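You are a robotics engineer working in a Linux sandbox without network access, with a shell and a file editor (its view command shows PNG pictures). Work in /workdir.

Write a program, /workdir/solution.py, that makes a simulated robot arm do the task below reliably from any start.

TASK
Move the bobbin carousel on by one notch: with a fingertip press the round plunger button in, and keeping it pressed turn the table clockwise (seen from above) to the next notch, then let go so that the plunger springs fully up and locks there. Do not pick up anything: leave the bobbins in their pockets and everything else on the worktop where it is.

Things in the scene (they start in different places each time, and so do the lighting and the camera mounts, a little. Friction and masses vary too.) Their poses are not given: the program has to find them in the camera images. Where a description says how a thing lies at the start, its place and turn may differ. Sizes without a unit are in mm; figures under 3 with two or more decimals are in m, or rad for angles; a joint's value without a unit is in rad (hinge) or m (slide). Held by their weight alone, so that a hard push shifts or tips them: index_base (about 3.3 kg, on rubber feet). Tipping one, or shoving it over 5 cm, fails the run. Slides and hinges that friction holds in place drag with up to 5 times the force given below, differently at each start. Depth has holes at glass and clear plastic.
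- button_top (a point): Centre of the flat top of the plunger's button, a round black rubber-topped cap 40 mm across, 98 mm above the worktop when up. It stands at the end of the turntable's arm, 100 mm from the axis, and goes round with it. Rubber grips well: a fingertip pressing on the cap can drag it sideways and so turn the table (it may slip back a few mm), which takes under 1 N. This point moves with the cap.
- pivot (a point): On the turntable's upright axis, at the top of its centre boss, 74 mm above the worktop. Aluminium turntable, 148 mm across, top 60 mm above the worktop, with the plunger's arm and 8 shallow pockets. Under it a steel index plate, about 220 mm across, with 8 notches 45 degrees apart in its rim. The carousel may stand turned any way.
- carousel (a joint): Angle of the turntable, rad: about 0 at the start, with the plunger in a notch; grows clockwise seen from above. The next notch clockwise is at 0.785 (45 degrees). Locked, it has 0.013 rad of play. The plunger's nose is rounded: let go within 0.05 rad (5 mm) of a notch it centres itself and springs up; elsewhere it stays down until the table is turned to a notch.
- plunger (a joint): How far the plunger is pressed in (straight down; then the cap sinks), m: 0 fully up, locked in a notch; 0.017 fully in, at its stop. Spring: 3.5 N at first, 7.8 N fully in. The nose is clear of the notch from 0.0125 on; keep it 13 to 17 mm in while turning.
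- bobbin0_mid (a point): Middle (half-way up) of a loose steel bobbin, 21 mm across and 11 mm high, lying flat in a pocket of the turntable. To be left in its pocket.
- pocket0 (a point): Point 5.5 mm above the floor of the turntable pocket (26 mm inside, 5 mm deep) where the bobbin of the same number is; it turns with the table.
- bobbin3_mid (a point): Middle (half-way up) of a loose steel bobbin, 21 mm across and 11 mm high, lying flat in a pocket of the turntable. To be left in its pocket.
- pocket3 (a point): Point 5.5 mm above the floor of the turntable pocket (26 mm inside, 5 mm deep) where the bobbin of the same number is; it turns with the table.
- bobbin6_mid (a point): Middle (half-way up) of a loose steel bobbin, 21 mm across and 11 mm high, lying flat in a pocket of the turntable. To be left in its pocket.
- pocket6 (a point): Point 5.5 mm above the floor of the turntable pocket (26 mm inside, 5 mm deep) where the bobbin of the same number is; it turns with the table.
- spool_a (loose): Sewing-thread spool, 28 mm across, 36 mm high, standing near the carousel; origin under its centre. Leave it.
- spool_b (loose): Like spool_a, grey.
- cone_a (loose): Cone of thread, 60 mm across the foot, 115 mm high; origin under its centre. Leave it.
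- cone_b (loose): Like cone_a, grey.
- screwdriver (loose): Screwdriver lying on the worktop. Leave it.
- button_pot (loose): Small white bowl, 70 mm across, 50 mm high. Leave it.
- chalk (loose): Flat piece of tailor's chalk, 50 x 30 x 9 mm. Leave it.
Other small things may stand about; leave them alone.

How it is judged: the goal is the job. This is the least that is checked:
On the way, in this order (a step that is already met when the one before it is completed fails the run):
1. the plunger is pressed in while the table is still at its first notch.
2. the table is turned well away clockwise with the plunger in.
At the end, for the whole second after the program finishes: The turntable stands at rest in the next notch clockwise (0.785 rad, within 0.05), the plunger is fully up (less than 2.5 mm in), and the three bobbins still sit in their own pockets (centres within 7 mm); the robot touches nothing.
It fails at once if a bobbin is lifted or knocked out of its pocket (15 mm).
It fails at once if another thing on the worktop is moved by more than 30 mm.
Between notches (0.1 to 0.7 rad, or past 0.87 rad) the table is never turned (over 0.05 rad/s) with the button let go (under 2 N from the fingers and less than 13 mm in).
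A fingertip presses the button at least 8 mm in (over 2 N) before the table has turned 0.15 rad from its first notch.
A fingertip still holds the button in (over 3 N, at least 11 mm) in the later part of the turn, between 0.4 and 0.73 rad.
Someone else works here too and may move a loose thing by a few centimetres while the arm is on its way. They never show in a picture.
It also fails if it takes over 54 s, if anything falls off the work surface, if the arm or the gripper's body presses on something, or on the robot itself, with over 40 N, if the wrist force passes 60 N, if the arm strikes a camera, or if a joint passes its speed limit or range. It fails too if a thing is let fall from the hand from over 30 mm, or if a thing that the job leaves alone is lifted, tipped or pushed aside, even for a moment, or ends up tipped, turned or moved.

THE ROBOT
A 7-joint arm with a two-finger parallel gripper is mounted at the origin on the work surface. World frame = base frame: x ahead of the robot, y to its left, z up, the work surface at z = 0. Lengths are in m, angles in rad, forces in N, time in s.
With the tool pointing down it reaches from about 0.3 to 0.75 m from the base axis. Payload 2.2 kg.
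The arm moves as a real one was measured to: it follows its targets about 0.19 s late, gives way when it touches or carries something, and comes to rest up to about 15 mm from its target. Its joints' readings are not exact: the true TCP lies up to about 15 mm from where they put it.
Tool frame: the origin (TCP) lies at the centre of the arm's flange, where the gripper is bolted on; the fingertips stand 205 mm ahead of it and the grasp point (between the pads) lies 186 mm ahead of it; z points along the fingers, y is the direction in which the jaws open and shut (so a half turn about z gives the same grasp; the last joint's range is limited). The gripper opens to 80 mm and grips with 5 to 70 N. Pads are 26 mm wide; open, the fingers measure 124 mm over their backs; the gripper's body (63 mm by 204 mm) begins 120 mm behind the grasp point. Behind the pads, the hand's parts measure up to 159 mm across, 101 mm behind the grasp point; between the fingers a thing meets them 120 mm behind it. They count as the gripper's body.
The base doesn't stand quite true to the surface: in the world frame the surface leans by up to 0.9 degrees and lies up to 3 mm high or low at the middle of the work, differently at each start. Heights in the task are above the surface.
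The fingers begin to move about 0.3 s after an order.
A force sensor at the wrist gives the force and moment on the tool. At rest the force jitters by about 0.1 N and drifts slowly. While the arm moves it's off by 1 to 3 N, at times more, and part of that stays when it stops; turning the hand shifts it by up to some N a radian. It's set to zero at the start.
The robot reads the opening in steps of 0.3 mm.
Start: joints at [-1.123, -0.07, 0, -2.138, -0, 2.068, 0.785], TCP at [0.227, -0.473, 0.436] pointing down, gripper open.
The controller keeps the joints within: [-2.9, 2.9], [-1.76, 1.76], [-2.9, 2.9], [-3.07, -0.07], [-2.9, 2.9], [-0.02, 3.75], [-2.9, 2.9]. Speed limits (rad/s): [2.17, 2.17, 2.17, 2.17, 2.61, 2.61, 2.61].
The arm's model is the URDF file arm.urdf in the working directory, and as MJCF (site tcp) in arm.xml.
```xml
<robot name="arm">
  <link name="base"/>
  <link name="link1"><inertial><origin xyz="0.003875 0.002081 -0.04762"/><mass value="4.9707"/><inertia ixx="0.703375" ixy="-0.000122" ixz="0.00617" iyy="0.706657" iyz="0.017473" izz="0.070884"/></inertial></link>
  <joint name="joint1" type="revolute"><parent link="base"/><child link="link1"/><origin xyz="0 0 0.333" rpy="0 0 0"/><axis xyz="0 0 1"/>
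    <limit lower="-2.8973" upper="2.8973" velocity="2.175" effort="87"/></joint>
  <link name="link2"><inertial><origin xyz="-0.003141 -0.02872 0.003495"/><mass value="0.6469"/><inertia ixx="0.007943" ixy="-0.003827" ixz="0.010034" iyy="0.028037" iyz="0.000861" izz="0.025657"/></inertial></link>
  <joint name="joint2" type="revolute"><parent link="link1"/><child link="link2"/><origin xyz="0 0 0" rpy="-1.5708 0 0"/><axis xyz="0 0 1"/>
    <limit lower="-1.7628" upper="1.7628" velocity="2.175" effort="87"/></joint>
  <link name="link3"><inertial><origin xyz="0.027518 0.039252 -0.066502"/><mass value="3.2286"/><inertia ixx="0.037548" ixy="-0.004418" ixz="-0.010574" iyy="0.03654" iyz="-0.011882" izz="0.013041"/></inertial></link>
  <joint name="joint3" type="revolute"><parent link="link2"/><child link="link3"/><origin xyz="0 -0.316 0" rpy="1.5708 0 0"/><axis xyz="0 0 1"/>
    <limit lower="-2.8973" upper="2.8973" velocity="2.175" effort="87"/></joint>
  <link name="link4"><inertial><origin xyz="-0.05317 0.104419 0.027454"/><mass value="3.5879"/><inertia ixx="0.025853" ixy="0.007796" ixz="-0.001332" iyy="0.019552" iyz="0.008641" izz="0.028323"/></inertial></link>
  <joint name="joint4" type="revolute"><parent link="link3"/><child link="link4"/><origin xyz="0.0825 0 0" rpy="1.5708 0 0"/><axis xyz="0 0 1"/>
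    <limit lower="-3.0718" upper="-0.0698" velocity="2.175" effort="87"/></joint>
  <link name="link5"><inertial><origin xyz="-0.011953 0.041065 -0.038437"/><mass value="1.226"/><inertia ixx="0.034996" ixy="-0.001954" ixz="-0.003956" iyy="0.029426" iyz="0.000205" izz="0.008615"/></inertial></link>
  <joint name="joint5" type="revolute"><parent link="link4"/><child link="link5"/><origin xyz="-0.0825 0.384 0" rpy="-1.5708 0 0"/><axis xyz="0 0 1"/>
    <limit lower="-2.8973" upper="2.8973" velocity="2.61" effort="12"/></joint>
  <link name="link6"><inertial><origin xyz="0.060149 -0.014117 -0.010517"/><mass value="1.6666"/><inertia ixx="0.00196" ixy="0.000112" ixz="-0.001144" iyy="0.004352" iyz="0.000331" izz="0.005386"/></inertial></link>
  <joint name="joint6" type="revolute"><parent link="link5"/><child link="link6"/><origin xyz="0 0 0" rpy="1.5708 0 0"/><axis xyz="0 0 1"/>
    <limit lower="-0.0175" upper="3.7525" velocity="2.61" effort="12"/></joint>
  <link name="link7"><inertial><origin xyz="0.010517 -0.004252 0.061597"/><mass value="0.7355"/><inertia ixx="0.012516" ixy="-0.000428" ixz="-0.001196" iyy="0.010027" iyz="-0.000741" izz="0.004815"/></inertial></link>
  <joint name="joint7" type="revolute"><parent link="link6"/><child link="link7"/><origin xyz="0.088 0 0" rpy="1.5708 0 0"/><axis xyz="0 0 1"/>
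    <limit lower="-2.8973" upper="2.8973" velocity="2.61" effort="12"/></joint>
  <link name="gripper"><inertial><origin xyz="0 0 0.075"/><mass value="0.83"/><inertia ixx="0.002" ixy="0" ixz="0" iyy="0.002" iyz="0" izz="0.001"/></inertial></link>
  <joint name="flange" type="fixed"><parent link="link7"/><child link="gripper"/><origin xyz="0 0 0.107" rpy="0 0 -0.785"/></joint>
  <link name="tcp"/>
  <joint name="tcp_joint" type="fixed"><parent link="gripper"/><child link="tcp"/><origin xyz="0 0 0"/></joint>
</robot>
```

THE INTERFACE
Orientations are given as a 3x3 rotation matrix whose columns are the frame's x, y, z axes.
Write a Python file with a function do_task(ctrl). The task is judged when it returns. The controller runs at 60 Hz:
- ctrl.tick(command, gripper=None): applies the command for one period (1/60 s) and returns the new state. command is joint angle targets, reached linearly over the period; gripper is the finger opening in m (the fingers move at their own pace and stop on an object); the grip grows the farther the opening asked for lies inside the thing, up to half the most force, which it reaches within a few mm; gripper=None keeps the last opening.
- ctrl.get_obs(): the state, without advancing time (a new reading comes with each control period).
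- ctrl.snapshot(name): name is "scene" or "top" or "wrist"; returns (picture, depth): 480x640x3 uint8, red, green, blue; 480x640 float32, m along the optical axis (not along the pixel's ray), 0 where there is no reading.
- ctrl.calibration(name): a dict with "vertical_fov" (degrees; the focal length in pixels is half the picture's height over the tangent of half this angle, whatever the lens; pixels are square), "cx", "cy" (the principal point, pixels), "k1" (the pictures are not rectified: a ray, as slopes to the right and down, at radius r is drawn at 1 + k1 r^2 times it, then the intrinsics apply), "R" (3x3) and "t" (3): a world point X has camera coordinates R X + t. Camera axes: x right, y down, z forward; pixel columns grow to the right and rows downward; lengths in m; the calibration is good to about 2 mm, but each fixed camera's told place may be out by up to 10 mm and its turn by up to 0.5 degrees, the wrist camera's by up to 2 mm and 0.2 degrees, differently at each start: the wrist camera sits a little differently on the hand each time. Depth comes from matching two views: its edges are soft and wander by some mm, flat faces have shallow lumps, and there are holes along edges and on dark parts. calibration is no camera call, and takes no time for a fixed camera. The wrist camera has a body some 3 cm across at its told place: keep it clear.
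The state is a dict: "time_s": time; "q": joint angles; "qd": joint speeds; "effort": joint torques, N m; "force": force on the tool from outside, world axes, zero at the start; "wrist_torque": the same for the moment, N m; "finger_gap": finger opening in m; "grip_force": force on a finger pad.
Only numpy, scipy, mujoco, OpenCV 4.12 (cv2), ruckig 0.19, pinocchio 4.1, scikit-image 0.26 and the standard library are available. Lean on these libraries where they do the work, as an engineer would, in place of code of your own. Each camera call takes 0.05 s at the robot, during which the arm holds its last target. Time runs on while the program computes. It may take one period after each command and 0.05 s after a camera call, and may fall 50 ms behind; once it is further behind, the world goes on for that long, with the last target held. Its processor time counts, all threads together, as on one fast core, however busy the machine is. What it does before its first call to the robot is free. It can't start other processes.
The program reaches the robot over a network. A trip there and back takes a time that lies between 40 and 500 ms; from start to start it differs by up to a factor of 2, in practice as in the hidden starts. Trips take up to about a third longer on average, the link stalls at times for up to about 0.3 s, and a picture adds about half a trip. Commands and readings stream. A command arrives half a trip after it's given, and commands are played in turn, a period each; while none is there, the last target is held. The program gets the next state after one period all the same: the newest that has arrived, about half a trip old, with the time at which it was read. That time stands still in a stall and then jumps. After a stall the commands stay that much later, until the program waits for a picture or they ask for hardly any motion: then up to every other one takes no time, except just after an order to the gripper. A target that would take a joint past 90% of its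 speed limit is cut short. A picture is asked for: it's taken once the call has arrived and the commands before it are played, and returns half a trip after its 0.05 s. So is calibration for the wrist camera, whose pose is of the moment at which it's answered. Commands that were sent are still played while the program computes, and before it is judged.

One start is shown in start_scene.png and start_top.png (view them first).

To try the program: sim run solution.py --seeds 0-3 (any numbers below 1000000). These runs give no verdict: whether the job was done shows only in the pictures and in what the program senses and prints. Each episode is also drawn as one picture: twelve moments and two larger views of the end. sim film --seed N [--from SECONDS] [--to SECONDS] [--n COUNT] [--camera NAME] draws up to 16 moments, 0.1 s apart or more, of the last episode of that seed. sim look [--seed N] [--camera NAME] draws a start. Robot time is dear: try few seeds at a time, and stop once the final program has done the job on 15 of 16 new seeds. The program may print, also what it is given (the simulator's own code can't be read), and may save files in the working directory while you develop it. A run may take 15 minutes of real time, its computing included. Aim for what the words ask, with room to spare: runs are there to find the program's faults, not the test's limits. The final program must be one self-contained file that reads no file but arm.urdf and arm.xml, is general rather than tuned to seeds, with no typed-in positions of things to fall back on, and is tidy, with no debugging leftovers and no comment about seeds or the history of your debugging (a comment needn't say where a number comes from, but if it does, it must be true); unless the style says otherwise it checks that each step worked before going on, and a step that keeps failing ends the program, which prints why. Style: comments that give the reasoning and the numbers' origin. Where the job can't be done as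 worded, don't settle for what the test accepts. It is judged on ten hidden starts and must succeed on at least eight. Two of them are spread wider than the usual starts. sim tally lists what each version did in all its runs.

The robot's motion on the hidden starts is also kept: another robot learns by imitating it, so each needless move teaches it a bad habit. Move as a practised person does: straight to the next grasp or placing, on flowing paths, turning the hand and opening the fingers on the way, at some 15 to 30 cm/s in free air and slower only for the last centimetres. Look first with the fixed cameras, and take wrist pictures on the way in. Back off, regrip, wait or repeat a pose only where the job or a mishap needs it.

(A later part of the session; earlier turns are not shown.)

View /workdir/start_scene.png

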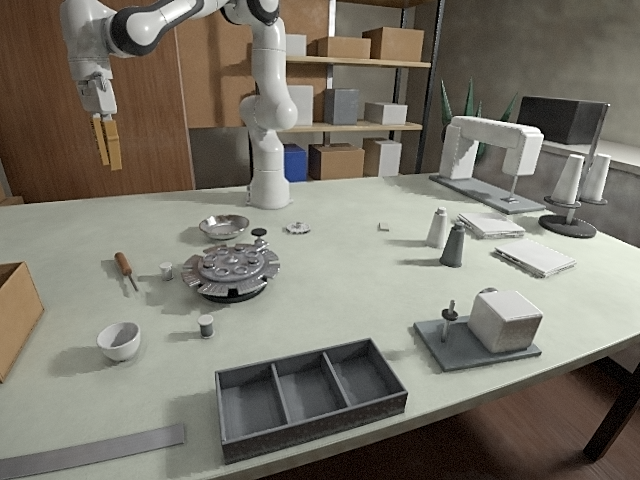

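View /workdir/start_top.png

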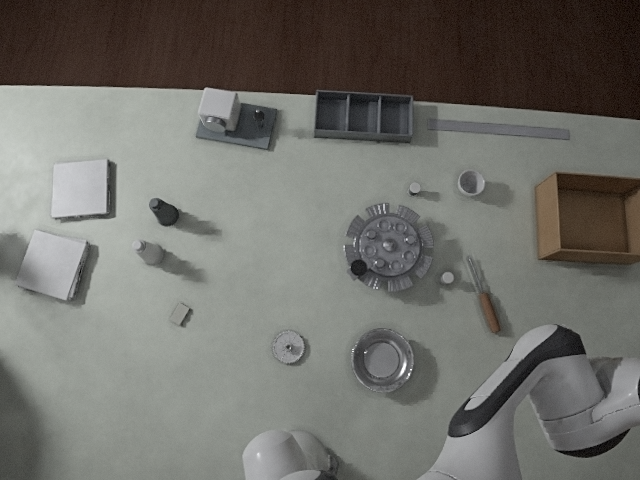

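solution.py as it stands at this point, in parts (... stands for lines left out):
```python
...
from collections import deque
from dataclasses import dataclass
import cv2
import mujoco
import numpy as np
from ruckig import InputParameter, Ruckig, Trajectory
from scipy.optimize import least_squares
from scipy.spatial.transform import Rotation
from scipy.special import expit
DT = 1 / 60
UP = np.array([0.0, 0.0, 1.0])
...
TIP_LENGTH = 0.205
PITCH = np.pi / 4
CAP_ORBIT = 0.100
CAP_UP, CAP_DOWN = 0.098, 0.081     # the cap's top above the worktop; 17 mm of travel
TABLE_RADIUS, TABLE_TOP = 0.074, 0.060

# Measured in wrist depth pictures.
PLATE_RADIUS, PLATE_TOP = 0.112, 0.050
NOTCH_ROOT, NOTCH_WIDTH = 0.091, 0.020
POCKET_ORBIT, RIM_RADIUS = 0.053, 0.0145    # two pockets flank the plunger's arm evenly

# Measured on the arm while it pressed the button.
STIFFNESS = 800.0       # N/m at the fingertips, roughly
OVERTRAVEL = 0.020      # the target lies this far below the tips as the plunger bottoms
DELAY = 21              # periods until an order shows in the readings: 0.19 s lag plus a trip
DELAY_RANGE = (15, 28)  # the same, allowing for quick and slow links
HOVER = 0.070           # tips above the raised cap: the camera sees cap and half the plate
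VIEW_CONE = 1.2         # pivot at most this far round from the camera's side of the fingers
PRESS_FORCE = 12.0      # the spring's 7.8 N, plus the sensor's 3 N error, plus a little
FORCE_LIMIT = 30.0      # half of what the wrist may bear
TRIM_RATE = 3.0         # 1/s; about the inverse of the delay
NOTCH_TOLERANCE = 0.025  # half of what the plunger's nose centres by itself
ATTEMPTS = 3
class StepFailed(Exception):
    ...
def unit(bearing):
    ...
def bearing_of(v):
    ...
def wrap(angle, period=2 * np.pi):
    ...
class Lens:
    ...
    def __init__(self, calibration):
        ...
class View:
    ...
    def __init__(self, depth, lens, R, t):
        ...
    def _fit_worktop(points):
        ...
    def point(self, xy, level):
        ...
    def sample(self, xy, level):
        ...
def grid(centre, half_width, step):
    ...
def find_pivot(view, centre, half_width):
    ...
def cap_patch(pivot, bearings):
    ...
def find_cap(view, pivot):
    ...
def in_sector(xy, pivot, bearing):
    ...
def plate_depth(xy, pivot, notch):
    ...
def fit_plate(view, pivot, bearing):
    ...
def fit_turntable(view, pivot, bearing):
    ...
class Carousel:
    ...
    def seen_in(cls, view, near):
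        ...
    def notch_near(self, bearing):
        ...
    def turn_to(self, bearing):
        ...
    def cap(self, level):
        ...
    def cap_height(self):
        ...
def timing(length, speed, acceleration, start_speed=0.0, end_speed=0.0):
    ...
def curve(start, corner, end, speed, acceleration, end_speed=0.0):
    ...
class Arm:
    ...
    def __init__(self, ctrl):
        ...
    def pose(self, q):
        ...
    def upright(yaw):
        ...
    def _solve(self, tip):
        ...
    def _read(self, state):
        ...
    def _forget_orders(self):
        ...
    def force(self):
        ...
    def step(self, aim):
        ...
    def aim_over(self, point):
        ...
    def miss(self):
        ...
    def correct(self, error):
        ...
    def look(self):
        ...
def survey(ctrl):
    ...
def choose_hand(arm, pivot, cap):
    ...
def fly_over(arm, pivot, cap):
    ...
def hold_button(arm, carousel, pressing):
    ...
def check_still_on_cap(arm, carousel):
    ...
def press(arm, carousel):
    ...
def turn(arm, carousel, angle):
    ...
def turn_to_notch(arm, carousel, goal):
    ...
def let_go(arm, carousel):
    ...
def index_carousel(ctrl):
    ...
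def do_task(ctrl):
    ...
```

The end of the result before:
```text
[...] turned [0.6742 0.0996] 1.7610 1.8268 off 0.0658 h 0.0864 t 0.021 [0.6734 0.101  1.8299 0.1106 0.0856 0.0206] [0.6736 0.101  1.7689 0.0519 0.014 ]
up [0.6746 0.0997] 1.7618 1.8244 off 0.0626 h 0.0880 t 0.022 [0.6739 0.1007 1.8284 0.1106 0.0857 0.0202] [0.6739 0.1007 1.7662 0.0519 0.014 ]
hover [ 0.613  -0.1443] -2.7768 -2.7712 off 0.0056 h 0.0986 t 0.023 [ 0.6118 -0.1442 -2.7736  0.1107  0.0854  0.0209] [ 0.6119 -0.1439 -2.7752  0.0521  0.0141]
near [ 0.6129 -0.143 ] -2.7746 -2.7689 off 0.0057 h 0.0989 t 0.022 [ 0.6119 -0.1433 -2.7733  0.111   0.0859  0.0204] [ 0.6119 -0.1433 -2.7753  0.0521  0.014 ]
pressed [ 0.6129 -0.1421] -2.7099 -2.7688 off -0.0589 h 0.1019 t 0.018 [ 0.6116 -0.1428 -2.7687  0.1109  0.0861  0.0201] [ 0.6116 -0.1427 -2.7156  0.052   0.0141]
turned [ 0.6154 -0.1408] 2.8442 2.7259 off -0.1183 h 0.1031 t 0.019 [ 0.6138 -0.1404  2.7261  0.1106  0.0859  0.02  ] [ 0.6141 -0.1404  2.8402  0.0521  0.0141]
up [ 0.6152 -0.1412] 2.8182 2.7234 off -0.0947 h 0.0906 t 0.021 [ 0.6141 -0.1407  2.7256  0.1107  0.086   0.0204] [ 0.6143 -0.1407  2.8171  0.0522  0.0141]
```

```bash
cd /workdir; sed -i 's/PLATE_TOP = 0.112, 0.050/PLATE_TOP = 0.1107, 0.050/; s/NOTCH_WIDTH = 0.091, 0.020/NOTCH_WIDTH = 0.086, 0.0205/; s/RIM_RADIUS = 0.053, 0.0145  /RIM_RADIUS = 0.052, 0.014   /' solution.py
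cat > dev/tail.py <<'E'

import pickle,time,sys
_do=do_task;LOG=[];EV=[];PH=['']
_step=Arm.step
def _s(self,aim):
    _step(self,aim);LOG.append((PH[0],self.state['time_s'],self.aim,self.trim,self.tip,self.force,self.state['q'],self.q,self.state['grip_force']))
Arm.step=_s
_seen=Carousel.seen_in.__func__
def _sn(cls,view,near):
    EV.append([len(LOG),view.heights.astype('f2'),view.R,view.t,view.plane,None])
    c=_seen(cls,view,near);EV[-1][-1]=(c.pivot,c.plunger,c.notch)
    print('see',LOG[-1][1],c.pivot.round(4),'pl %.4f off %.4f tip-cap'%(c.plunger,c.turn_to(c.plunger)),((LOG[-1][4]-c.cap(CAP_UP))*1e3).round(1),'r %.3f'%np.hypot(*c.cap(0)[:2]));return c
Carousel.seen_in=classmethod(_sn)
def _w(n):
    f=globals()[n]
    def g(*a,**k):
        PH[0]=n;return f(*a,**k)
    globals()[n]=g
for n in ('fly_over','press','turn','let_go'):_w(n)
def do_task(ctrl):
    try:_do(ctrl)
    finally:
        n='dev/log_%d.pkl'%int(time.time()*1000%1e9);print(n);pickle.dump((LOG,EV),open(n,'wb'))
E
cat > dev/run.sh <<'E'
cat solution.py dev/tail.py > dev/dbg.py; sim run dev/dbg.py --seeds $1
E
cat > dev/pl.py <<'E'
import sys,pickle,numpy as np
np.set_printoptions(precision=1,suppress=True,linewidth=200,sign=' ')
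for f in sys.argv[1:]:
    L,E=pickle.load(open(f,'rb'));piv,pl,no=E[0][-1];w=E[0][4];print(f)
    def pol(p):
        d=p[:2]-piv;return np.array([((np.arctan2(d[1],d[0])-pl+np.pi)%(2*np.pi)-np.pi)*100,np.hypot(*d)*1e3-100,(p[2]-w[:2]@p[:2]-w[2])*1e3])
    for l in L[E[0][0]-10::8]:
        print('%-8s %5.2f'%l[:2],pol(l[2]),pol(l[2]+l[3]),pol(l[4]),l[5])
E
sh dev/run.sh 0-2 | tee dev/out; python3 dev/pl.py $(grep -o 'dev/log.*pkl' dev/out)
```

```text
seed 0: ran (12.43 s)
  peaks (forces smoothed over 0.04 s; joint_speed as a share of its limit): {'wrist_N': 13.39, 'joint_speed': 0.28}
  printed:
    see 2.65 [ 0.6121 -0.1431] pl -2.7802 off 0.0040 tip-cap [-16.5   8.2  74.5] r 0.548
    see 7.8333 [ 0.6146 -0.1391] pl 2.7753 off -0.0439 tip-cap [  2.1  -2.9 -18.4] r 0.531
    see 8.8333 [ 0.6148 -0.1393] pl 2.7231 off 0.0033 tip-cap [  1.5  -3.5 -18.4] r 0.533
    see 10.8 [ 0.6151 -0.1409] pl 2.7111 off 0.0131 tip-cap [-1.7  1.5 56.6] r 0.534
    Locked: +0.013 rad from the next notch, the plunger -0.6 mm in.
    dev/log_224140998.pkl
seed 1: ran (16.41 s)
  peaks (forces smoothed over 0.04 s; joint_speed as a share of its limit): {'wrist_N': 12.62, 'joint_speed': 0.31}
  printed:
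    see 3.6833 [0.6713 0.1005] pl 2.6148 off -0.0006 tip-cap [-37.4   5.7  63.3] r 0.604
    see 7.875 [0.6728 0.1022] pl 1.8009 off 0.0313 tip-cap [ -5.3  -0.9 -18.5] r 0.680
    see 10.0917 [0.6727 0.1021] pl 1.8611 off -0.0288 tip-cap [ -1.    0.1 -18.5] r 0.674
    see 12.825 [0.6727 0.1022] pl 1.8683 off -0.0360 tip-cap [ -1.9  -0.3 -18.4] r 0.673
    Backing off: the table stays -0.036 rad off the notch.
    see 14.7917 [0.6736 0.1004] pl 1.8421 off -0.0114 tip-cap [-2.4  1.7 58.9] r 0.676
    Locked: -0.011 rad from the next notch, the plunger -0.5 mm in.
    dev/log_224145497.pkl
seed 2: ran (11.83 s)
  peaks (forces smoothed over 0.04 s; joint_speed as a share of its limit): {'wrist_N': 15.39, 'joint_speed': 0.3}
  printed:
    see 2.65 [ 0.525  -0.1281] pl -2.9569 off 0.0019 tip-cap [-10.7  -3.2  85.5] r 0.451
    see 7.1167 [ 0.5275 -0.1236] pl 2.5780 off -0.0302 tip-cap [  0.1  -0.5 -18.4] r 0.449
    see 8.1667 [ 0.5276 -0.1237] pl 2.5503 off -0.0040 tip-cap [  0.2  -0.3 -18.5] r 0.450
    see 10.1333 [ 0.5274 -0.1261] pl 2.5282 off 0.0147 tip-cap [-1.8  2.6 52.2] r 0.451
    Locked: +0.015 rad from the next notch, the plunger -0.3 mm in.
    dev/log_224141291.pkl
seed 0 drawn, picture: /workdir/pics/film_11_0.png
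seed 1 drawn, picture: /workdir/pics/film_11_1.png
seed 2 drawn, picture: /workdir/pics/film_11_2.png
3 run
dev/log_224140998.pkl
fly_over  2.49 [ -9.3  -4.5 162.7] [ -9.3  -4.5 162.7] [ -3.1  33.5 185.8] [-1.3  0.6 -0.7]
fly_over  2.63 [ -9.7  -5.2 161.6] [ -9.7  -5.2 161.6] [-11.2  14.8 174.1] [ 0.1  0.3 -0.3]
press     3.03 [-15.5   2.8 161.2] [ -9.3  -5.2 161.1] [-15.6   2.2 159. ] [-0.5 -0.   0.8]
press     3.17 [-11.9   1.9 156.7] [ -5.4  -5.6 156.6] [-15.2   1.5 159.7] [-0.5 -0.   0.2]
press     3.30 [ -5.8   0.7 144. ] [  0.9  -6.  143.9] [-15.1   1.3 160. ] [-0.3  0.1  0.4]
press     3.42 [ -1.8   0.2 126.4] [  5.4  -6.  126.3] [-14.5   1.  159.2] [-0.9  0.2  1.1]
press     3.57 [ -0.3   0.  110.5] [  7.   -5.7 110.4] [-10.8  -0.4 152.8] [-0.8 -0.6  1.1]
press     3.68 [ -0.    0.  101.2] [  7.3  -5.2 101.1] [ -6.2  -1.8 140.9] [-0.7 -0.1  1.3]
press     3.81 [  0.   0.  95.] [ 7.3 -4.5 94.9] [ -1.8  -3.  123.9] [ 0.1 -0.4  0.1]
press     3.97 [  0.   0.  89.] [ 7.2 -3.8 89. ] [  0.7  -3.5 104.9] [-0.9  0.  -0.5]
press     4.10 [  0.    0.   83.1] [ 6.9 -3.1 83. ] [ 1.1 -3.7 96.4] [-1.2  0.1  2.8]
press     4.23 [ 1.1 -3.7 77.1] [ 7.  -3.3 77. ] [ 1.2 -3.7 94.5] [-1.4  0.6  4.3]
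press     4.37 [ 1.1 -3.7 71.1] [ 7.  -3.3 71. ] [ 1.1 -3.6 92.9] [-1.7  1.   4.2]
press     4.49 [ 1.1 -3.7 65.3] [ 7.  -3.1 65.2] [ 1.1 -3.6 89.9] [-1.1  1.6  5.2]
press     4.62 [ 1.1 -3.7 61.6] [ 7.  -3.1 61.5] [ 1.2 -3.7 85.7] [-1.3  1.   6.4]
press     4.77 [ 1.1 -3.7 61. ] [ 7.  -2.9 60.9] [ 1.3 -3.8 80.9] [-2.3  0.5  7.5]
turn      4.89 [ 1.1 -3.7 61. ] [ 6.8 -2.4 61. ] [ 1.6 -3.9 78.4] [-3.3  0.4 13.7]
turn      5.03 [ 0.3 -3.7 61. ] [ 5.7 -2.2 61. ] [ 2.7 -3.8 78.7] [-2.8  0.8 10.8]
turn      5.17 [-2.4 -3.7 61. ] [ 2.7 -2.1 60.7] [ 2.8 -3.8 78.7] [-2.9  0.7 10.8]
turn      5.30 [-7.2 -3.7 61. ] [-2.3 -2.  60.6] [ 2.8 -3.8 78.6] [-2.8  0.8 11.2]
turn      5.41 [-14.   -3.7  61. ] [-9.4 -2.  60.7] [ 2.8 -3.8 78.5] [-3.2  1.1 12.3]
turn      5.56 [-21.9  -3.7  61. ] [-17.7  -1.9  61. ] [ 2.7 -3.7 78.4] [-2.3  0.6 13.8]
turn      5.69 [-29.9  -3.7  61. ] [-26.8  -1.6  61.2] [ 1.9 -3.9 78.4] [-1.9 -1.8 13.9]
turn      5.83 [-37.9  -3.7  61. ] [-36.3  -0.8  61.4] [-3.1 -4.1 78.5] [-2.3 -2.6 13.2]
turn      5.97 [-46.   -3.7  61. ] [-45.4  -0.1  61.7] [-12.3  -4.2  78.6] [-1.8 -1.8 14.8]
turn      6.09 [-54.   -3.7  61. ] [-53.6   0.2  61.9] [-22.5  -4.3  78.7] [-2.5 -0.7 13. ]
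turn      6.23 [-61.9  -3.7  61. ] [-61.3   0.6  62.1] [-33.9  -4.3  78.8] [-3.5 -1.9 13. ]
turn      6.37 [-68.7  -3.7  61. ] [-67.8   1.   62.2] [-43.6  -4.3  78.9] [-2.7 -1.6 12.6]
turn      6.49 [-73.5  -3.7  61. ] [-72.3   1.2  62.2] [-51.8  -4.3  79. ] [-3.3 -1.  11.9]
turn      6.62 [-76.2  -3.7  61. ] [-74.7   1.5  62.3] [-59.2  -4.2  79.1] [-2.3 -0.6 12.6]
turn      6.77 [-77.   -3.7  61. ] [-75.5   1.5  62.4] [-66.4  -4.1  79.2] [-1.8 -1.  11.9]
turn      6.90 [-77.   -3.7  61. ] [-75.8   1.6  62.4] [-70.3  -4.   79.3] [-1.6 -0.6 12.8]
turn      7.03 [-77.   -3.7  61. ] [-76.5   1.8  62.3] [-71.9  -4.   79.4] [-1.2 -1.  11.4]
turn      7.17 [-77.   -3.7  61. ] [-77.5   2.   62.3] [-72.1  -4.   79.3] [-1.3 -0.5 11.9]
turn      7.29 [-77.   -3.7  61. ] [-78.5   2.1  62.2] [-72.2  -4.   79.3] [-1.3 -0.8 11.4]
turn      7.43 [-77.   -3.7  61. ] [-79.3   2.3  62.2] [-72.9  -3.9  79.4] [-1.1 -0.9 11.4]
turn      7.57 [-77.   -3.7  61. ] [-79.8   2.3  62.1] [-74.   -3.9  79.4] [-0.7 -0.8 11.2]
turn      7.69 [-77.   -3.7  61. ] [-80.1   2.4  62. ] [-74.9  -3.9  79.4] [-0.7 -0.8 11.3]
turn      7.83 [-77.   -3.7  61. ] [-80.4   2.4  61.8] [-75.5  -3.9  79.4] [-0.6 -0.8 11.1]
turn      8.22 [-77.3  -3.7  61. ] [-80.9   2.5  61.7] [-76.2  -3.9  79.4] [-0.6 -1.  11.3]
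turn      8.36 [-78.6  -3.6  61. ] [-82.3   2.7  61.6] [-76.2  -3.8  79.4] [-0.6 -1.1 11.3]
turn      8.49 [-80.5  -3.5  61. ] [-84.1   2.8  61.6] [-76.4  -3.8  79.4] [-0.6 -1.1 11.4]
turn      8.62 [-81.4  -3.5  61. ] [-85.    2.9  61.4] [-77.3  -3.8  79.5] [-0.5 -2.  10.5]
turn      8.74 [-81.4  -3.5  61. ] [-85.    2.9  61.2] [-78.8  -3.7  79.5] [ 0.2 -1.4 10.6]
let_go    9.18 [-81.4  -3.5  61. ] [-85.    2.8  61. ] [-81.2  -3.7  79.5] [-0.4 -1.6 10.5]
let_go    9.28 [-81.4  -3.5  62. ] [-85.    2.8  62. ] [-81.2  -3.7  79.5] [-0.4 -1.6 10.5]
let_go    9.44 [-81.4  -3.5  66. ] [-85.    2.8  66. ] [-81.2  -3.7  79.5] [-0.4 -1.6 10.6]
let_go    9.57 [-81.4  -3.5  73.5] [-85.    2.8  73.5] [-81.2  -3.7  79.5] [-0.4 -1.6 10.5]
let_go    9.71 [-81.4  -3.5  84.5] [-85.    2.8  84.6] [-81.2  -3.7  79.5] [-0.3 -1.6 10.4]
let_go    9.84 [-81.4  -3.5  99.1] [-85.    2.8  99.1] [-81.3  -3.9  80. ] [-0.7 -1.4  7.6]
let_go    9.96 [-81.4  -3.5 115.8] [-85.    2.8 115.8] [-81.5  -4.1  81.6] [-2.1 -1.   6.3]
let_go   10.10 [-81.4  -3.5 132.3] [-85.    2.8 132.3] [-81.6  -3.9  88.8] [ 0.2 -1.   4.6]
let_go   10.24 [-81.4  -3.5 146.4] [-85.    2.8 146.5] [-81.6  -3.2 101.6] [-1.4  1.   1. ]
let_go   10.38 [-81.4  -3.5 157. ] [-85.    2.8 157.1] [-82.3  -0.4 114. ] [-0.4 -0.1 -0.3]
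let_go   10.49 [-81.4  -3.5 164.1] [-85.    2.8 164.1] [-83.    0.3 126.6] [ 0.3 -0.3  0.4]
let_go   10.63 [-81.4  -3.5 167.6] [-85.    2.8 167.7] [-83.1   0.2 141.7] [ 0.8 -1.1  0.8]
let_go   10.78 [-81.4  -3.5 168.4] [-85.    2.8 168.4] [-83.    0.4 153.1] [-1.1 -0.5  1.3]
dev/log_224145497.pkl
fly_over  3.53 [ -5.5  24.9 153.1] [ -5.5  24.9 153.1] [  26.9   40.   173.3] [-2.4  1.3 -0.4]
fly_over  3.67 [ -6.3  25.  152.1] [ -6.3  25.  152.1] [  11.7   36.2  162.8] [-0.3  1.6 -1. ]
press     4.04 [ -0.4  32.4 151.8] [ -6.2  24.5 151.8] [ -1.2  32.  149.1] [ 0.3  0.1  0.9]
press     4.19 [ -0.4  27.1 149.1] [ -6.   19.7 149. ] [ -1.9  31.2 150.1] [ 0.2 -0.4  1. ]
press     4.32 [ -0.2  15.8 140.5] [ -6.    8.7 140.5] [ -2.   31.  150.4] [ 0.4 -0.3  1. ]
press     4.45 [ -0.1   5.5 125.7] [ -6.1  -1.9 125.7] [ -1.6  29.9 150.1] [-0.2 -0.3  1.3]
press     4.58 [ -0.    0.9 110.4] [ -6.2  -6.4 110.4] [ -1.1  25.5 147.6] [ 0.7 -0.2  2.2]
press     4.72 [ -0.    0.1 101.2] [ -6.2  -7.2 101.1] [ -0.3  15.7 138.5] [ 0.9 -0.9  1.8]
press     4.86 [  0.   0.  95.] [-6.5 -7.4 95. ] [   0.9    6.1  121.7] [ 1.2 -0.2  1.5]
press     4.98 [  0.   0.  89.] [-6.9 -7.3 89. ] [   1.3    2.1  106.4] [-0.  -1.6  1.5]
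press     5.11 [  0.    0.   83.1] [-7.  -7.4 83. ] [  0.7   1.1  96.3] [ 0.7 -0.2  0.8]
press     5.26 [  0.6   1.   77.1] [-6.9 -7.3 77.1] [  0.6   1.   93.3] [-1.3 -0.1  4.8]
press     5.39 [  0.6   1.   71.1] [-6.8 -7.1 71.1] [  0.5   0.9  92.6] [-2.1 -0.2  5.3]
press     5.52 [  0.6   1.   65.3] [-6.8 -6.8 65.3] [  0.5   0.8  89.6] [-2.5 -0.   6.6]
press     5.66 [  0.6   1.   61.6] [-6.7 -6.5 61.6] [  0.4   0.8  84.4] [-3.   0.2  6.9]
press     5.76 [  0.6   1.   61. ] [-6.6 -6.1 61. ] [  0.1   0.8  80.8] [-3.6  0.6  7.9]
turn      5.92 [  0.6   1.   61. ] [-6.3 -5.5 61.1] [-1.2  0.9 77.8] [-4.6  1.1 12.1]
turn      6.06 [-0.2  1.  61. ] [-6.3 -5.  60.9] [-2.2  0.9 78. ] [-3.9  0.5 11. ]
turn      6.17 [-2.8  1.  61. ] [-8.4 -4.5 60.7] [-2.2  0.9 77.9] [-4.   0.5 11. ]
turn      6.31 [-7.6  1.  61. ] [-13.   -3.7  60.7] [-2.2  0.9 77.9] [-4.1  0.6 11.4]
turn      6.46 [-14.4   1.   61. ] [-20.1  -2.9  60.6] [-2.4  0.9 77.9] [-3.7  0.3 10.7]
turn      6.59 [-22.2   1.   61. ] [-28.3  -2.2  60.3] [-3.9  1.2 78. ] [-2.4 -0.3 10.2]
turn      6.72 [-30.2   1.   61. ] [-36.4  -1.7  60.1] [-7.5  1.3 78.1] [-2.  -1.8 10. ]
turn      6.86 [-38.2   1.   61. ] [-44.5  -1.   59.7] [-14.3   1.3  78. ] [-1.7  0.6  9.8]
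turn      6.99 [-46.2   1.   61. ] [-52.5  -0.2  59.5] [-23.6   1.3  78.1] [-2.  -0.3 10.4]
turn      7.12 [-54.1   1.   61. ] [-60.5   0.5  59.4] [-33.6   1.4  78.1] [-2.9  1.3 11.8]
turn      7.25 [-62.   1.  61.] [-68.4   1.3  59.2] [-42.9   1.4  78.1] [-2.1 -0.1 10.6]
turn      7.39 [-69.   1.  61.] [-75.4   1.8  59.1] [-52.2   1.5  78.1] [-2.3 -0.9 10.7]
turn      7.49 [-74.1   1.   61. ] [-80.4   2.1  59.1] [-58.2   1.6  78.1] [-1.5 -0.4 11.8]
turn      7.62 [-77.   1.  61.] [-83.2   2.4  59. ] [-66.    1.6  78.1] [-2.4 -0.2 10.7]
turn      7.79 [-77.9   1.   61. ] [-84.1   2.3  59. ] [-74.6   1.6  78. ] [-2.  -0.7 12.3]
turn      8.18 [-78.   1.  61.] [-83.8   2.4  59. ] [-83.3   1.9  77.9] [-0.7 -1.8 11.8]
turn      8.33 [-77.4   1.   61. ] [-81.5   2.   58.9] [-83.4   1.9  77.9] [-0.9 -1.9 11.8]
turn      8.47 [-76.    0.9  61. ] [-78.9   1.8  58.9] [-83.4   1.9  77.9] [-0.9 -1.8 11.6]
turn      8.60 [-75.    0.9  61. ] [-77.1   1.6  58.9] [-83.4   1.9  77.9] [-0.9 -1.7 11.7]
turn      8.73 [-74.9   0.9  61. ] [-75.9   1.5  58.8] [-83.4   1.9  77.9] [-0.9 -1.8 11.7]
turn      8.88 [-74.9   0.9  61. ] [-74.5   1.3  58.8] [-83.3   1.9  77.9] [-0.7 -1.8 12.3]
turn      8.97 [-74.9   0.9  61. ] [-73.    1.3  58.9] [-83.3   1.9  77.8] [-0.7 -1.6 12.3]
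turn      9.14 [-74.9   0.9  61. ] [-71.2   1.3  59. ] [-83.2   1.9  77.8] [-0.1 -1.4 13. ]
turn      9.27 [-74.9   0.9  61. ] [-69.7   1.3  59.2] [-83.2   1.9  77.7] [ 0.2 -1.3 13.3]
turn      9.41 [-74.9   0.9  61. ] [-68.    1.4  59.4] [-83.    1.9  77.7] [ 1. -1. 13.]
turn      9.54 [-74.9   0.9  61. ] [-66.6   1.4  59.5] [-82.6   1.9  77.7] [ 1.3 -0.7 13. ]
turn      9.68 [-74.9   0.9  61. ] [-65.2   1.5  59.6] [-81.4   1.8  77.7] [ 1.7 -0.3 12.7]
turn      9.78 [-74.9   0.9  61. ] [-64.3   1.6  59.7] [-80.1   1.7  77.8] [  1.1   0.1  13.1]
turn      9.94 [-74.9   0.9  61. ] [-63.8   1.7  59.7] [-77.9   1.6  77.8] [  1.1   0.6  12. ]
turn     10.06 [-74.9   0.9  61. ] [-63.5   1.8  59.7] [-76.5   1.6  77.8] [  1.6   0.8  12.2]
turn     10.42 [-75.    0.9  61. ] [-63.7   1.8  59.7] [-74.5   1.6  77.8] [  1.7   0.6  12. ]
turn     10.57 [-76.1   0.9  61. ] [-64.9   1.7  59.7] [-74.4   1.6  77.8] [  1.7   0.6  12.1]
turn     10.71 [-77.4   1.   61. ] [-66.2   1.6  59.7] [-74.4   1.6  77.8] [  1.8   0.7  12.1]
turn     10.83 [-77.7   1.   61. ] [-66.7   1.5  59.7] [-74.4   1.6  77.8] [  1.8   0.6  12. ]
turn     10.97 [-77.7   1.   61. ] [-66.8   1.5  59.7] [-74.4   1.6  77.8] [  1.8   0.7  12.2]
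turn     11.10 [-77.7   1.   61. ] [-67.4   1.5  59.8] [-74.4   1.6  77.8] [  1.8   0.7  12.1]
turn     11.23 [-77.7   1.   61. ] [-68.1   1.5  59.7] [-74.4   1.6  77.8] [  1.8   0.6  12.1]
turn     11.36 [-77.7   1.   61. ] [-68.7   1.5  59.7] [-74.4   1.6  77.8] [  1.9   0.6  12.1]
turn     11.51 [-77.7   1.   61. ] [-69.3   1.4  59.8] [-74.4   1.6  77.8] [  1.9   0.6  12. ]
turn     11.61 [-77.7   1.   61. ] [-69.9   1.4  59.8] [-74.4   1.6  77.8] [  1.8   0.6  12. ]
turn     11.77 [-77.7   1.   61. ] [-70.6   1.4  59.8] [-74.5   1.6  77.8] [  1.9   0.6  12.1]
turn     11.90 [-77.7   1.   61. ] [-71.3   1.4  59.7] [-74.5   1.6  77.8] [  1.7   0.6  11.9]
turn     12.04 [-77.7   1.   61. ] [-71.9   1.4  59.7] [-74.5   1.6  77.9] [  1.7   0.4  11.7]
turn     12.17 [-77.7   1.   61. ] [-72.5   1.4  59.6] [-74.5   1.6  77.9] [  1.4   0.4  11.5]
turn     12.31 [-77.7   1.   61. ] [-73.2   1.4  59.6] [-74.6   1.6  77.9] [  1.3   0.4  11.4]
turn     12.44 [-77.7   1.   61. ] [-73.8   1.3  59.5] [-74.6   1.6  77.9] [  1.3   0.2  11.3]
turn     12.57 [-77.7   1.   61. ] [-74.4   1.3  59.4] [-74.6   1.6  78. ] [  1.1   0.2  11.2]
turn     12.70 [-77.7   1.   61. ] [-75.    1.3  59.2] [-74.6   1.6  78. ] [  1.    0.2  11.1]
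turn     12.81 [-77.7   1.   61. ] [-75.6   1.3  59.1] [-74.6   1.6  78. ] [  0.8   0.2  10.9]
let_go   13.22 [-77.7   1.   61.3] [-75.6   1.3  59.4] [-74.7   1.6  78. ] [ 0.8 -0.  10.7]
let_go   13.36 [-77.7   1.   63.6] [-75.6   1.3  61.7] [-74.7   1.6  78. ] [  0.7   0.   10.7]
let_go   13.47 [-77.7   1.   69.5] [-75.6   1.3  67.6] [-74.7   1.6  78.1] [  0.5   0.   10.5]
let_go   13.62 [-77.7   1.   78.9] [-75.6   1.3  77. ] [-74.8   1.6  78.2] [ 0.  -0.3  9.7]
let_go   13.76 [-77.7   1.   91.9] [-75.6   1.3  90. ] [-75.1   1.6  78.4] [-0.4 -0.5  8.1]
let_go   13.89 [-77.7   1.  108. ] [-75.6   1.3 106.2] [-76.    1.6  79.9] [-0.7 -1.   7. ]
let_go   14.02 [-77.7   1.  125.2] [-75.6   1.3 123.3] [-76.9   1.6  85.1] [-0.4 -1.5  5.4]
let_go   14.15 [-77.7   1.  141.1] [-75.6   1.3 139.2] [-77.2   1.6  95.2] [ 1.1 -1.4  3.5]
let_go   14.28 [-77.7   1.  153.6] [-75.6   1.3 151.7] [-77.4   1.6 107. ] [-0.2 -0.8  1.3]
let_go   14.42 [-77.7   1.  162.6] [-75.6   1.3 160.7] [-77.6   1.6 121. ] [ 0.1 -0.6  0.4]
let_go   14.56 [-77.7   1.  168. ] [-75.6   1.3 166.1] [-77.9   1.6 137.1] [ 0.2  0.3  0.7]
let_go   14.69 [-77.7   1.  170. ] [-75.6   1.3 168.1] [-77.7   1.5 149.6] [ 0.7 -0.8  1.4]
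dev/log_224141291.pkl
fly_over  2.50 [ -4.8  -1.9 168.4] [ -4.8  -1.9 168.4] [  14.7   26.5  194.8] [ 0.3  0.4  0.1]
fly_over  2.63 [ -5.5  -2.4 167.3] [ -5.5  -2.4 167.3] [   2.3   12.3  184.9] [ 0.3 -0.3  0.3]
press     3.10 [ -6.9   2.7 166.7] [ -5.2  -2.5 166.7] [ -7.1   2.7 167. ] [-0.1 -0.1  0.1]
press     3.24 [ -5.    1.9 161.2] [ -3.2  -3.2 161.1] [ -7.1   2.6 167.1] [-0.  -0.2  0.4]
press     3.36 [ -2.4   0.9 147.3] [ -0.4  -4.1 147.2] [ -7.    2.5 167.1] [ 0.  -0.2  0.6]
press     3.50 [ -0.8   0.3 128.8] [  1.4  -4.6 128.8] [ -6.6   1.6 166.4] [-0.1 -0.1  1.3]
press     3.64 [ -0.1   0.  112.1] [  2.2  -4.4 112.1] [ -5.2  -0.  159.1] [-0.3 -0.9  1.9]
press     3.76 [ -0.   0. 102.] [  2.4  -4.  102. ] [ -4.1  -0.8 146.9] [-0.6  0.5  1.5]
press     3.90 [  0.    0.   95.8] [ 2.8 -3.6 95.7] [ -3.2  -1.2 127.7] [-0.4  0.5  1.2]
press     4.01 [  0.    0.   89.8] [ 3.4 -3.4 89.7] [ -3.  -1. 114.] [ 1.   0.9 -0.5]
press     4.17 [  0.    0.   83.8] [ 4.  -3.3 83.8] [ -2.8  -0.8 100.2] [-1.5  0.1  0.5]
press     4.29 [-2.5 -1.  77.9] [ 4.  -3.1 77.8] [-2.4 -1.1 95.7] [-1.   0.5  3.8]
press     4.42 [-2.5 -1.  71.9] [ 3.6 -3.  71.8] [-1.8 -1.1 94. ] [-1.5  0.3  4.9]
press     4.57 [-2.5 -1.  66. ] [ 3.4 -2.8 65.9] [-1.2 -1.1 91. ] [-1.   0.7  5.7]
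press     4.70 [-2.5 -1.  61.8] [ 3.1 -2.6 61.8] [-1.1 -1.2 86.5] [-1.7 -0.3  7.2]
press     4.73 [-2.5 -1.  61. ] [ 3.  -2.6 61. ] [-1.1 -1.2 85.3] [-1.1 -0.   7.5]
turn      4.95 [-2.6 -1.  61. ] [ 2.7 -2.1 61.3] [-0.8 -1.4 78.8] [-5.1 -0.2 16.6]
turn      5.10 [-3.2 -1.  61. ] [ 1.3 -1.5 61.6] [ 0.6 -1.4 79.2] [-3.6 -0.3 12.4]
turn      5.23 [-5.6 -1.  61. ] [-1.8 -1.1 61.5] [ 0.6 -1.4 79.2] [-3.9 -0.1 13. ]
turn      5.37 [-10.2  -1.   61. ] [-6.9 -0.9 61.7] [ 0.6 -1.4 79.1] [-3.8 -0.1 13. ]
turn      5.51 [-16.8  -1.   61. ] [-14.1  -0.5  62. ] [ 0.6 -1.3 79. ] [-4.1 -0.2 14.3]
turn      5.61 [-24.7  -1.   61. ] [-22.6  -0.   62.4] [ 0.6 -1.3 79. ] [-4.2  0.1 15.3]
turn      5.75 [-32.7  -1.   61. ] [-32.1   0.7  62.8] [ 0.3 -1.3 79. ] [-3.2 -1.3 15.1]
turn      5.91 [-40.7  -1.   61. ] [-41.8   2.   63.3] [-4.5 -1.4 79. ] [-3.8 -2.3 15.9]
turn      6.01 [-48.7  -1.   61. ] [-51.1   3.4  63.7] [-10.7  -1.5  79.1] [-4.4 -1.  14.8]
turn      6.16 [-56.8  -1.   61. ] [-59.9   4.5  64. ] [-22.4  -1.4  79.3] [-3.3 -0.  14.7]
turn      6.27 [-64.7  -1.   61. ] [-67.9   5.1  64.2] [-31.4  -1.4  79.4] [-3.1 -2.1 14. ]
turn      6.43 [-71.8  -1.   61. ] [-74.7   5.6  64.3] [-44.7  -1.2  79.6] [-2.  -0.2 13. ]
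turn      6.53 [-76.9  -1.   61. ] [-79.5   5.9  64.5] [-52.1  -1.   79.8] [ 0.  -1.  12.6]
turn      6.71 [-79.9  -1.   61. ] [-82.3   5.9  63.9] [-63.9  -0.6  80.3] [ 1.7 -0.6  7.5]
turn      6.83 [-80.8  -1.   61. ] [-83.3   5.5  63.3] [-70.9  -0.3  80.3] [ 1.9 -1.3  9.4]
turn      6.95 [-80.9  -1.   61. ] [-83.4   5.2  63.2] [-75.7  -0.   80.4] [ 1.7 -1.5  8.9]
turn      7.10 [-80.9  -1.   61. ] [-83.4   5.   62.8] [-79.4   0.1  80.4] [ 1.4 -1.5  9.7]
turn      7.57 [-81.1  -1.   61. ] [-83.5   4.9  62.6] [-81.1   0.   80.3] [ 0.2 -0.9 10.5]
turn      7.73 [-82.1  -1.   61. ] [-84.4   4.8  62.4] [-81.1   0.   80.3] [ 0.3 -1.  10.4]
turn      7.88 [-83.5  -0.9  61. ] [-85.7   4.9  62.2] [-81.1   0.   80.3] [ 0.1 -1.  10.6]
turn      7.99 [-83.9  -0.9  61. ] [-86.1   4.8  62.1] [-81.2  -0.   80.3] [-0.2 -0.8 10.9]
turn      8.14 [-83.9  -0.9  61. ] [-86.1   4.7  62. ] [-82.3   0.   80.3] [ 0.2 -1.  11.2]
let_go    8.57 [-83.9  -0.9  61.3] [-86.1   4.7  62.3] [-84.1   0.   80.3] [ 0.2 -0.9 11. ]
let_go    8.71 [-83.9  -0.9  63.6] [-86.1   4.7  64.6] [-84.1   0.1  80.3] [ 0.2 -0.9 11.1]
let_go    8.84 [-83.9  -0.9  69.4] [-86.1   4.7  70.4] [-84.1   0.   80.3] [ 0.2 -0.9 11.2]
let_go    8.97 [-83.9  -0.9  78.8] [-86.1   4.7  79.8] [-84.1  -0.   80.3] [-0.1 -0.7 10.6]
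let_go    9.12 [-83.9  -0.9  91.8] [-86.1   4.7  92.8] [-84.4  -0.2  80.5] [-0.7 -0.3  9.3]
let_go    9.25 [-83.9  -0.9 107.8] [-86.1   4.7 108.8] [-85.   -0.3  81. ] [-0.6 -0.2  6.8]
let_go    9.33 [-83.9  -0.9 124.7] [-86.1   4.7 125.7] [-85.1  -0.3  83.1] [-0.4 -0.3  6.4]
let_go    9.52 [-83.9  -0.9 140.1] [-86.1   4.7 141.1] [-85.1  -0.3  95.9] [-0.5 -1.5  2.6]
let_go    9.62 [-83.9  -0.9 152.1] [-86.1   4.7 153.1] [-84.7   0.5 105.4] [-0.3 -0.6 -0. ]
let_go    9.78 [-83.9  -0.9 160.6] [-86.1   4.7 161.6] [-84.1   1.8 122.3] [-0.8 -0.9  0.1]
let_go    9.88 [-83.9  -0.9 165.6] [-86.1   4.7 166.6] [-84.1   1.7 132.2] [-0.3  0.3  0.7]
let_go   10.01 [-83.9  -0.9 167.2] [-86.1   4.7 168.2] [-84.    1.9 142.5] [-0.8  0.3  1.5]
```

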